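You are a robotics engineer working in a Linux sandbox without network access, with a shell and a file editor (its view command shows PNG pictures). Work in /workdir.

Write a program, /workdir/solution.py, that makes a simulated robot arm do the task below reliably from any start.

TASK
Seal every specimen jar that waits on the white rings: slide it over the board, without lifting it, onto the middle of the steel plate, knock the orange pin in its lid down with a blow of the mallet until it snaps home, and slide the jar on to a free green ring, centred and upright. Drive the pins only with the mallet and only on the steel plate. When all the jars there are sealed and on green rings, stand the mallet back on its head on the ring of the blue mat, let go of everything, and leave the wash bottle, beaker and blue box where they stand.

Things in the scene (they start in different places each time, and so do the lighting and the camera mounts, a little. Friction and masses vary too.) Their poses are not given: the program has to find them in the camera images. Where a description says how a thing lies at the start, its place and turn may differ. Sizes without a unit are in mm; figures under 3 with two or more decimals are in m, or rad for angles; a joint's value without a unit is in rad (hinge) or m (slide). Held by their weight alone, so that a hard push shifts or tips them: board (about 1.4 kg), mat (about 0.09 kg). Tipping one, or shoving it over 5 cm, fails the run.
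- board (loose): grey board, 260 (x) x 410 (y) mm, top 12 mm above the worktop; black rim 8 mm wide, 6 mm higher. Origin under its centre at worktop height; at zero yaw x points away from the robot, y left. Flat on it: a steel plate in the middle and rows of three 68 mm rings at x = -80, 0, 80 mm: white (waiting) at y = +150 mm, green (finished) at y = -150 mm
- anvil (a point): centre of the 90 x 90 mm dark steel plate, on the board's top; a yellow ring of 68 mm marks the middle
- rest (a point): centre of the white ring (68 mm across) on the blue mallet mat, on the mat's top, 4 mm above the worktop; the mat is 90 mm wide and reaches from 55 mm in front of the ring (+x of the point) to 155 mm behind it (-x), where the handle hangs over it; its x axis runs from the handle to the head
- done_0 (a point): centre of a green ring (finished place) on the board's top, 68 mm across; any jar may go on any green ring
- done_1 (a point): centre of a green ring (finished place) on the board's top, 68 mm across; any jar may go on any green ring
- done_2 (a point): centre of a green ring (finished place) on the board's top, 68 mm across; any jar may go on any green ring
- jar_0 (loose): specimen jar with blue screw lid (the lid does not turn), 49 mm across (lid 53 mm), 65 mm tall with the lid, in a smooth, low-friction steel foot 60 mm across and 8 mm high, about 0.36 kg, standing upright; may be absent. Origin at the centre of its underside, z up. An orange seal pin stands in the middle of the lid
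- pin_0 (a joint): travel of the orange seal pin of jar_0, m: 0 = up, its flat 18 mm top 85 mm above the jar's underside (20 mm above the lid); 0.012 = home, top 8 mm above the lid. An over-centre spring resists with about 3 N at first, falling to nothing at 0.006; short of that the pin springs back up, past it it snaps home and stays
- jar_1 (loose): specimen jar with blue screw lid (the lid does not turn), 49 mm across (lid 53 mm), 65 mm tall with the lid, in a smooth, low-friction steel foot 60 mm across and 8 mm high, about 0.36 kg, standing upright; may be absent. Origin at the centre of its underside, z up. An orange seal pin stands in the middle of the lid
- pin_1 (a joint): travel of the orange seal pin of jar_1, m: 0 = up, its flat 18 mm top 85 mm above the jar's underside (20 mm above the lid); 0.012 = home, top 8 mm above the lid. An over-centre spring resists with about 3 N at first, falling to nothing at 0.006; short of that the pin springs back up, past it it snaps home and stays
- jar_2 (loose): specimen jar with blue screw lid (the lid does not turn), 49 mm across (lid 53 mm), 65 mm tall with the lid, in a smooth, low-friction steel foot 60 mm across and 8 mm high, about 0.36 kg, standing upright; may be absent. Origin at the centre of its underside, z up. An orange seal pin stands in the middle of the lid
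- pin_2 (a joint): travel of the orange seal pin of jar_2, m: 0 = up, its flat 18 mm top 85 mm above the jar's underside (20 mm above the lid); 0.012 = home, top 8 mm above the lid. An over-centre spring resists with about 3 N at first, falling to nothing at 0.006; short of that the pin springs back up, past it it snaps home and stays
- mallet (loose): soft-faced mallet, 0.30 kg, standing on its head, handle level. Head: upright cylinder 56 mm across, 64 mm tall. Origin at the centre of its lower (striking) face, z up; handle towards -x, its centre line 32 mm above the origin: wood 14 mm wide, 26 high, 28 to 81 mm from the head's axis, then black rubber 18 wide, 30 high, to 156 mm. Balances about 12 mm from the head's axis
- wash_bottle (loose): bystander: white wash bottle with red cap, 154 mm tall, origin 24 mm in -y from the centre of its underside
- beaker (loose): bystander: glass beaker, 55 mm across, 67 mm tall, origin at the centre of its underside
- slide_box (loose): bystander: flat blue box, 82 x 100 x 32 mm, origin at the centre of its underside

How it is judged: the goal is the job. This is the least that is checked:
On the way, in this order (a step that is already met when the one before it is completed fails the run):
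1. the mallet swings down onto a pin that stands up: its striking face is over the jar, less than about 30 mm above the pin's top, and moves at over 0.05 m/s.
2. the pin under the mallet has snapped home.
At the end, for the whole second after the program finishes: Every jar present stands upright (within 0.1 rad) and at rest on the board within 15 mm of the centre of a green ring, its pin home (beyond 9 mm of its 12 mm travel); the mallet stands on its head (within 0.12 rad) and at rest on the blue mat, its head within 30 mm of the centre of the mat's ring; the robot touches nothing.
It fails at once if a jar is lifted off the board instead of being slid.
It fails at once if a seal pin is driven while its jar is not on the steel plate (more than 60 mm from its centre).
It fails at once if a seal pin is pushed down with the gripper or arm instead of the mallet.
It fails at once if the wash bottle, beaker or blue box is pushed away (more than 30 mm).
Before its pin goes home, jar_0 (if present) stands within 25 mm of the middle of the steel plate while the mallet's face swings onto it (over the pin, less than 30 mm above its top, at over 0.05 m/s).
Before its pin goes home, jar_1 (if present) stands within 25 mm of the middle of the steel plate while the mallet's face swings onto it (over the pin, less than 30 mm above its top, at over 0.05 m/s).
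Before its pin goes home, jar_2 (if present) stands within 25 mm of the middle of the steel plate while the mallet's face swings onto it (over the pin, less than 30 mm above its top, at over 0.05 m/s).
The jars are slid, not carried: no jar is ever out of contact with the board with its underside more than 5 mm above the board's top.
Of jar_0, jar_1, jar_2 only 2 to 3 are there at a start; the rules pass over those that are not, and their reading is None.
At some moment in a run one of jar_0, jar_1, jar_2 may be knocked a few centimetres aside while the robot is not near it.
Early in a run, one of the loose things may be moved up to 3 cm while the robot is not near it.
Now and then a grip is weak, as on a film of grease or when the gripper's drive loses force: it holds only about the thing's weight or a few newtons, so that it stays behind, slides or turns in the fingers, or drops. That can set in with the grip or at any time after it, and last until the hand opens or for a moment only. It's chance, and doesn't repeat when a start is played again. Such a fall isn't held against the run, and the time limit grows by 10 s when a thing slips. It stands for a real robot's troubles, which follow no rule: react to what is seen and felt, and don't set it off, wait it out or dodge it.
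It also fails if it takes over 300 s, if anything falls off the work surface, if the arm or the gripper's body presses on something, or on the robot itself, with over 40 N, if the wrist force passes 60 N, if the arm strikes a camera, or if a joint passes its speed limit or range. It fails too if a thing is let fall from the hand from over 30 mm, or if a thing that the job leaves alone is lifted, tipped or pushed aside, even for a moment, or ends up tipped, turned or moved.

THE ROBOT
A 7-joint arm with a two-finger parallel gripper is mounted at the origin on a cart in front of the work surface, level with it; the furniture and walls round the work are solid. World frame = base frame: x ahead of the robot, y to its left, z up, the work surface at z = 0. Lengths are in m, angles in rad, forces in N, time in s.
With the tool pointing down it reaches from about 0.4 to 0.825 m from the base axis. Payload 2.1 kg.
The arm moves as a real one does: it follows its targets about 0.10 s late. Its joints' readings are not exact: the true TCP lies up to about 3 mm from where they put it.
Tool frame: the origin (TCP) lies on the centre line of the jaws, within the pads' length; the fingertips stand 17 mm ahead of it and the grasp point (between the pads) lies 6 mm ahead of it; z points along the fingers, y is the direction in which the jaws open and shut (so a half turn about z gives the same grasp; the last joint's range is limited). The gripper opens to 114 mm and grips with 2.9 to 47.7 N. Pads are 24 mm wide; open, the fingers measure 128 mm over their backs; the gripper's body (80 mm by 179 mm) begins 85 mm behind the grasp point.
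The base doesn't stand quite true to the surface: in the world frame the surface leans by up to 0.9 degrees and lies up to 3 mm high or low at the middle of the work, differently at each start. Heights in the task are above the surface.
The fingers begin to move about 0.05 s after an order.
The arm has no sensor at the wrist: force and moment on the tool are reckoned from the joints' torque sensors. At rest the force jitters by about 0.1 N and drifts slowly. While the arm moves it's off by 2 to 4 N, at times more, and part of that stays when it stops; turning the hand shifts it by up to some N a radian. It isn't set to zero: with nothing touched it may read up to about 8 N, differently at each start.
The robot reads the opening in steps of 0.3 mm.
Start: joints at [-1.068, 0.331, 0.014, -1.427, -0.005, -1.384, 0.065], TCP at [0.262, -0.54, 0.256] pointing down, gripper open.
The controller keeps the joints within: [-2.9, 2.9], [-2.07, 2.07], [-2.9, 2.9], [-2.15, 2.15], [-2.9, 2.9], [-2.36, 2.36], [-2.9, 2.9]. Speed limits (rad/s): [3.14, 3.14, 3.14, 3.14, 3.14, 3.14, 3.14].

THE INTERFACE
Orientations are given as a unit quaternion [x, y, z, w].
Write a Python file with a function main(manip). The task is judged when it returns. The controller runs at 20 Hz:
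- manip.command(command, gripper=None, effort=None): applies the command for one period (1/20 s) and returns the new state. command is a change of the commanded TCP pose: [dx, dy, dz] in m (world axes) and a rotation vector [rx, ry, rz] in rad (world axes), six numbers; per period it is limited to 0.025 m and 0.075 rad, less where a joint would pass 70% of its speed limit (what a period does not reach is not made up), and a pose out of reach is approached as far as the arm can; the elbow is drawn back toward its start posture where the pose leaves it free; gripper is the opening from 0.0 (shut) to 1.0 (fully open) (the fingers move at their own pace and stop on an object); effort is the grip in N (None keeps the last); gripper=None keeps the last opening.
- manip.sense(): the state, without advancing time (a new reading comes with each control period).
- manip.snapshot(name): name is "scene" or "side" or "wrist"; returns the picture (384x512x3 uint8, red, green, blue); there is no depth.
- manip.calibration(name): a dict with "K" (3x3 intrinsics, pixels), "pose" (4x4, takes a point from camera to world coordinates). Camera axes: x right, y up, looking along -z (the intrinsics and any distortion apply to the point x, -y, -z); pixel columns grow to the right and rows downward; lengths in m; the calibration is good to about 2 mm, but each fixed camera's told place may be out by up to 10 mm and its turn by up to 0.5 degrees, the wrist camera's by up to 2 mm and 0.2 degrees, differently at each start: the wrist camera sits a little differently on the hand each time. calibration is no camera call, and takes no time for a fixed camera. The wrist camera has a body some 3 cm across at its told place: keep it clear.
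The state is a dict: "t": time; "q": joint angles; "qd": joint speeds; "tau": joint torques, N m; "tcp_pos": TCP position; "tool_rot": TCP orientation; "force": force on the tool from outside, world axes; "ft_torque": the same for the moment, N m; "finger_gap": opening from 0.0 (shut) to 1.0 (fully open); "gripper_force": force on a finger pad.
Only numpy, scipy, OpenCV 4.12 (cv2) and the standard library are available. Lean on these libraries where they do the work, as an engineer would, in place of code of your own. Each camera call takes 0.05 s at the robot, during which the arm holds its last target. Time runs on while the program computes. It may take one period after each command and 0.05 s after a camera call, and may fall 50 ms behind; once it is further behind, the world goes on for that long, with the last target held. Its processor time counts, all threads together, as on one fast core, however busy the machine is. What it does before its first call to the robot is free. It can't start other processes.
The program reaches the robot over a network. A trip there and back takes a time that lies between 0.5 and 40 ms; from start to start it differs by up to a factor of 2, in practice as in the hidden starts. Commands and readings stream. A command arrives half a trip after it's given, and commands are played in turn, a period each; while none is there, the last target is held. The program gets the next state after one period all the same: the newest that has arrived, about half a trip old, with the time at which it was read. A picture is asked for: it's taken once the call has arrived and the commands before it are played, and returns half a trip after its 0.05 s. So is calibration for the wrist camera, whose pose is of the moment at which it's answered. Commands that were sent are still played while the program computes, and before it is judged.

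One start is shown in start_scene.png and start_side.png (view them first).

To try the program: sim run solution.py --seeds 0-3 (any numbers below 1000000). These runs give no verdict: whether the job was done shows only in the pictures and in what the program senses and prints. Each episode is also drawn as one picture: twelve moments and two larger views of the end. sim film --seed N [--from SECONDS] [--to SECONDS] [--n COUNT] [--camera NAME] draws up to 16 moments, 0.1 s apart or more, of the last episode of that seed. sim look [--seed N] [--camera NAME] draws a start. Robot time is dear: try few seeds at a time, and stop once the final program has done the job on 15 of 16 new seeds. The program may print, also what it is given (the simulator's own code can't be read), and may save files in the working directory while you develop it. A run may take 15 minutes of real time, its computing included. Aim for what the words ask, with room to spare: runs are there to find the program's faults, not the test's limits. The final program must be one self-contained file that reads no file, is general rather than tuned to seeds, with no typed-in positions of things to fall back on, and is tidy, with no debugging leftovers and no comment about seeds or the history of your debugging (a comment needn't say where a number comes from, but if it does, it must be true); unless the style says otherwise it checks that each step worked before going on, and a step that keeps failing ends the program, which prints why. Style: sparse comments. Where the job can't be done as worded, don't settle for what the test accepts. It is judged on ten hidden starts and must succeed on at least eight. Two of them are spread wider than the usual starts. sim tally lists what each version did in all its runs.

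View /workdir/start_scene.png

View /workdir/start_side.png

```bash
cd /workdir; ls -la; sim --help; sim run --help; sim look --help; sim film --help; python3 -V; nproc
```

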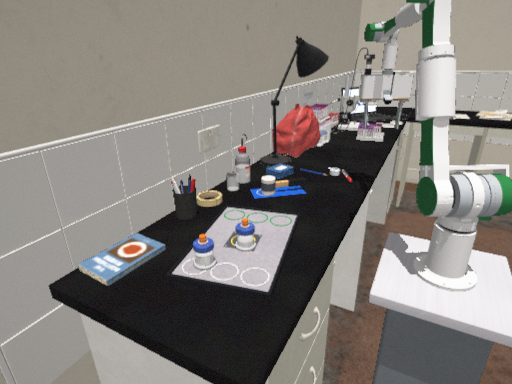

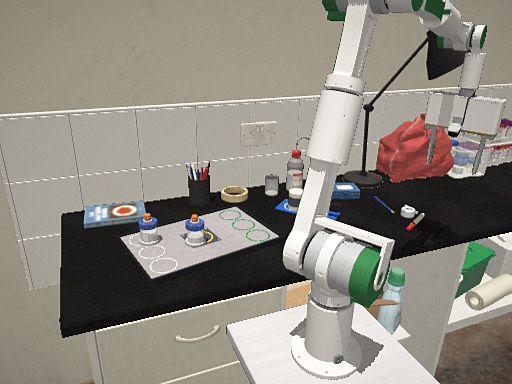

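```text
total 660
drwxr-xr-x  3 agent agent   4096 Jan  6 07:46 .
drwxr-xr-x 23 root  root    4096 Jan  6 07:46 ..
drwxr-xr-x  2 agent agent   4096 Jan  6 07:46 pics
-rw-r--r--  1 agent agent 318419 Jan  1  1970 start_scene.png
-rw-r--r--  1 agent agent 343496 Jan  1  1970 start_side.png
usage: sim [-h] {run,look,film,tally} ...

positional arguments:
  {run,look,film,tally}

options:
  -h, --help            show this help message and exit
usage: sim run [-h] [--seeds SEEDS] [--film] program

positional arguments:
  program

options:
  -h, --help     show this help message and exit
  --seeds SEEDS
  --film
usage: sim look [-h] [--seed SEED] [--camera CAMERA]

options:
  -h, --help       show this help message and exit
  --seed SEED
  --camera CAMERA
usage: sim film [-h] [--seed SEED] [--from START] [--to STOP] [--n N]
                [--camera CAMERA]

options:
  -h, --help       show this help message and exit
  --seed SEED
  --from START
  --to STOP
  --n N
  --camera CAMERA
Python 3.13.15
4
```

```bash
cd /workdir; for s in 0 1 2 3; do sim look --seed $s; done; sim look --seed 0 --camera wrist; ls -la pics; sim tally; python3 -c "import cv2,scipy,numpy;print(cv2.__version__,scipy.__version__,numpy.__version__)"; python3 -c "import matplotlib"
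```

```text
picture: /workdir/pics/look_1.png
picture: /workdir/pics/look_2.png
picture: /workdir/pics/look_3.png
picture: /workdir/pics/look_4.png
picture: /workdir/pics/look_5.png
total 1580
drwxr-xr-x 2 agent agent   4096 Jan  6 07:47 .
drwxr-xr-x 3 agent agent   4096 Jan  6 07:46 ..
-rw-r--r-- 1 agent agent 310963 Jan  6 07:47 look_1.png
-rw-r--r-- 1 agent agent 314861 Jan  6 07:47 look_2.png
-rw-r--r-- 1 agent agent 322284 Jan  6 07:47 look_3.png
-rw-r--r-- 1 agent agent 318286 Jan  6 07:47 look_4.png
-rw-r--r-- 1 agent agent 339406 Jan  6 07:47 look_5.png
no runs yet
4.12.0 1.16.1 2.3.5
Traceback (most recent call last):
  File "<string>", line 1, in <module>
    import matplotlib
ModuleNotFoundError: No module named 'matplotlib'
```

```bash
cd /workdir; python3 -c "
import cv2,numpy as np
im=[cv2.imread(f'pics/look_{i}.png') for i in range(1,6)]
print([i.shape for i in im])
cv2.imwrite('m.png',np.vstack([np.hstack(im[:2]),np.hstack(im[2:4])]))
"
```

View /workdir/m.png

View /workdir/pics/look_5.png

```text
[(384, 512, 3), (384, 512, 3), (384, 512, 3), (384, 512, 3), (384, 512, 3)]
```

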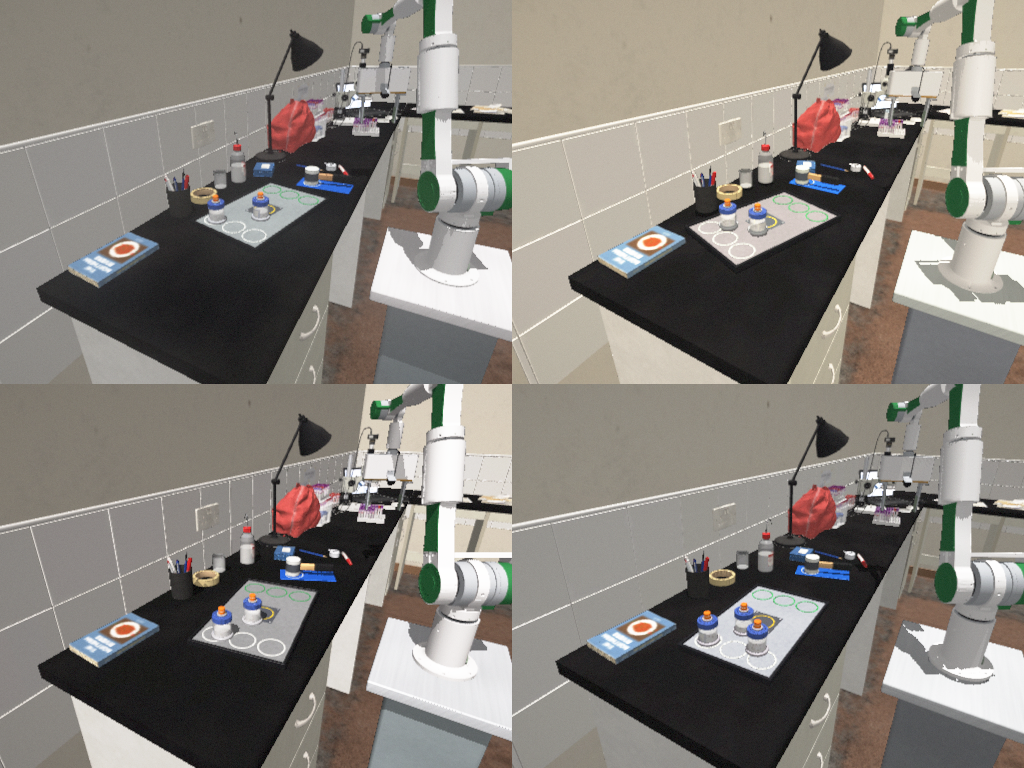

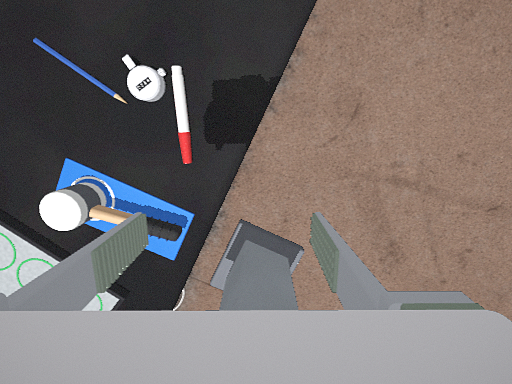

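```bash
mkdir -p /workdir/d; cd /workdir; cat > e1.py <<'E'
import numpy as np, cv2, pickle, time, os
from scipy.spatial.transform import Rotation as R
def main(m):
    np.set_printoptions(precision=4,suppress=True)
    s=m.sense(); print(s)
    for c in ('scene','side','wrist'): print(c,m.calibration(c))
    Rt=R.from_quat(s['tool_rot']).as_matrix(); T=np.eye(4);T[:3,:3]=Rt;T[:3,3]=s['tcp_pos']
    print(Rt); print(np.linalg.inv(T)@m.calibration('wrist')['pose'])
    out=[]
    def snap(cs):
        for c in cs: out.append((c,m.snapshot(c),m.calibration(c),m.sense()))
    snap(('scene','side','wrist'))
    p=np.array(s['tcp_pos']); r=R.from_quat(s['tool_rot'])
    def go(P,Rg,T):
        nonlocal p,r
        n=int(T*20); rv=(Rg*r.inv()).as_rotvec(); d=np.array(P)-p; u0=0
        for i in range(1,n+1):
            u=i/n; u=u*u*(3-2*u); s=m.command(np.r_[d,rv]*(u-u0)); u0=u
        for i in range(8): s=m.command(np.zeros(6))
        p=np.array(P); r=Rg
        print(s['t'],np.array(s['tcp_pos'])-p,(R.from_quat(s['tool_rot'])*r.inv()).as_rotvec(),np.array(s['q']),np.array(s['force']))
    r0=r
    a=np.arctan2(p[1],p[0])
    go([0.45,-0.25,0.30],R.from_rotvec([0,0,-0.5-a])*r0,2.5); snap(('wrist',))
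    go([0.52,0.0,0.30],R.from_rotvec([0,0,-a])*r0,2.0); snap(('wrist','scene','side'))
    pickle.dump(out,open('d/e1_%d.pkl'%int(abs(m.calibration('scene')['pose'][0][3])*1e6),'wb'))
E
sim run e1.py --seeds 0-1; ls d
```

```text
seed 0: ran (6.97 s)
  peaks (forces smoothed over 0.04 s; joint_speed as a share of its limit): {'wrist_N': 0.78, 'joint_speed': 0.11}
  printed:
    {'t': 0.0, 'q': array([-1.0666,  0.3347,  0.0173, -1.4315, -0.0001, -1.3803,  0.0663]), 'qd': array([-0.0044,  0.004 ,  0.0006, -0.0044,  0.0063,  0.004 ,  0.0031]), 'tau': array([ -1.6655, -20.7068,  -2.4239,  11.5407,  -1.1825,   0.1903,
             0.1322]), 'tcp_pos': array([ 0.2654, -0.5377,  0.2509]), 'tool_rot': array([ 0.8482, -0.5297, -0.0008, -0.0036]), 'force': array([ 1.9965,  1.734 , -2.7702]), 'ft_torque': array([ 0.2671, -0.2086,  0.0613]), 'gripper_force': 0.0, 'finger_gap': 1.0000176149374669}
    scene {'K': array([[324.2816,   0.    , 250.7101],
           [  0.    , 324.2816, 191.1003],
           [  0.    ,   0.    ,   1.    ]]), 'pose': array([[-0.888 ,  0.169 , -0.4278,  0.1058],
           [-0.4592, -0.3787,  0.8036,  0.7852],
           [-0.0262,  0.91  ,  0.4139,  0.5174],
           [ 0.    ,  0.    ,  0.    ,  1.    ]])}
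    side {'K': array([[416.9986,   0.    , 250.5996],
           [  0.    , 416.9986, 194.7457],
           [  0.    ,   0.    ,   1.    ]]), 'pose': array([[-0.3889,  0.3793, -0.8396, -0.5355],
           [-0.9209, -0.1849,  0.3431,  0.3813],
           [-0.0251,  0.9066,  0.4212,  0.6288],
           [ 0.    ,  0.    ,  0.    ,  1.    ]])}
    wrist {'K': array([[270.4017,   0.    , 258.8568],
           [  0.    , 270.4017, 189.4249],
           [  0.    ,   0.    ,   1.    ]]), 'pose': array([[-0.8988,  0.4266,  0.101 ,  0.2763],
           [-0.4383, -0.8717, -0.2192, -0.6103],
           [-0.0055, -0.2413,  0.9704,  0.4115],
           [ 0.    ,  0.    ,  0.    ,  1.    ]])}
    [[ 0.4388 -0.8986  0.0024]
     [-0.8986 -0.4388  0.007 ]
     [-0.0052 -0.0052 -1.    ]]
    [[-0.0005  0.9717  0.2363  0.0692]
     [ 1.      0.0005  0.0004  0.0212]
     [ 0.0002  0.2363 -0.9717 -0.161 ]
     [ 0.      0.      0.      1.    ]]
    3.0667 [-0.0037 -0.0022  0.0053] [-0.0081 -0.003  -0.0029] [-0.5716  0.1122  0.1452 -1.5845 -0.0169 -1.4448  0.0819] [-2.7052  1.2461 -4.7767]
    5.5167 [-0.0034 -0.0024  0.0046] [-0.0058 -0.0053 -0.0029] [-0.1093  0.1145  0.1985 -1.5835 -0.0232 -1.4458  0.0978] [-8.4774 -2.5233 -3.7332]
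seed 1: ran (6.97 s)
  peaks (forces smoothed over 0.04 s; joint_speed as a share of its limit): {'wrist_N': 0.84, 'joint_speed': 0.09}
  printed:
    {'t': 0.0, 'q': array([-1.0691,  0.3306,  0.0171, -1.4315, -0.0001, -1.3836,  0.0648]), 'qd': array([-0.001 , -0.0003,  0.001 ,  0.0012,  0.0025,  0.0035, -0.0008]), 'tau': array([  1.4524, -24.837 ,   0.0835,   9.886 ,  -0.0426,  -0.6151,
             0.0027]), 'tcp_pos': array([ 0.2633, -0.5373,  0.2534]), 'tool_rot': array([ 0.8479, -0.5302, -0.0005, -0.0034]), 'force': array([-0.3229, -3.1527, -0.7548]), 'ft_torque': array([-0.0185,  0.0126, -0.0654]), 'gripper_force': 0.0, 'finger_gap': 1.0000176149374669}
    scene {'K': array([[324.2816,   0.    , 250.7101],
           [  0.    , 324.2816, 191.1003],
           [  0.    ,   0.    ,   1.    ]]), 'pose': array([[-0.868 ,  0.2111, -0.4495,  0.1298],
           [-0.4966, -0.3587,  0.7904,  0.8095],
           [ 0.0056,  0.9093,  0.4161,  0.5113],
           [ 0.    ,  0.    ,  0.    ,  1.    ]])}
    side {'K': array([[416.9986,   0.    , 250.5996],
           [  0.    , 416.9986, 194.7457],
           [  0.    ,   0.    ,   1.    ]]), 'pose': array([[-0.4023,  0.4118, -0.8177, -0.5099],
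           [-0.9155, -0.1811,  0.3592,  0.3916],
           [-0.0001,  0.8931,  0.4499,  0.659 ],
           [ 0.    ,  0.    ,  0.    ,  1.    ]])}
    wrist {'K': array([[270.4017,   0.    , 258.8568],
           [  0.    , 270.4017, 189.4249],
           [  0.    ,   0.    ,   1.    ]]), 'pose': array([[-0.8993,  0.4256,  0.1005,  0.2741],
           [-0.4373, -0.8723, -0.2186, -0.6099],
           [-0.0054, -0.2406,  0.9706,  0.414 ],
           [ 0.    ,  0.    ,  0.    ,  1.    ]])}
    [[ 0.4378 -0.8991  0.0027]
     [-0.8991 -0.4377  0.0063]
     [-0.0044 -0.0052 -1.    ]]
    [[-0.0005  0.9717  0.2363  0.0692]
     [ 1.      0.0005  0.0004  0.0212]
     [ 0.0002  0.2363 -0.9717 -0.161 ]
     [ 0.      0.      0.      1.    ]]
    3.0583 [-0.0021 -0.0033  0.0027] [-0.0075 -0.002  -0.0034] [-0.5723  0.1171  0.1459 -1.5846 -0.0176 -1.4402  0.0807] [ 1.3456  1.5893 -0.6638]
    5.5167 [-0.0013 -0.003   0.0022] [-0.0057 -0.0047 -0.0022] [-0.1096  0.1195  0.1979 -1.5833 -0.0242 -1.441   0.0948] [2.3492 4.2595 1.2212]
seed 0 drawn, picture: /workdir/pics/film_2_0.png
seed 1 drawn, picture: /workdir/pics/film_2_1.png
2 run
e1_105751.pkl
e1_129837.pkl
```

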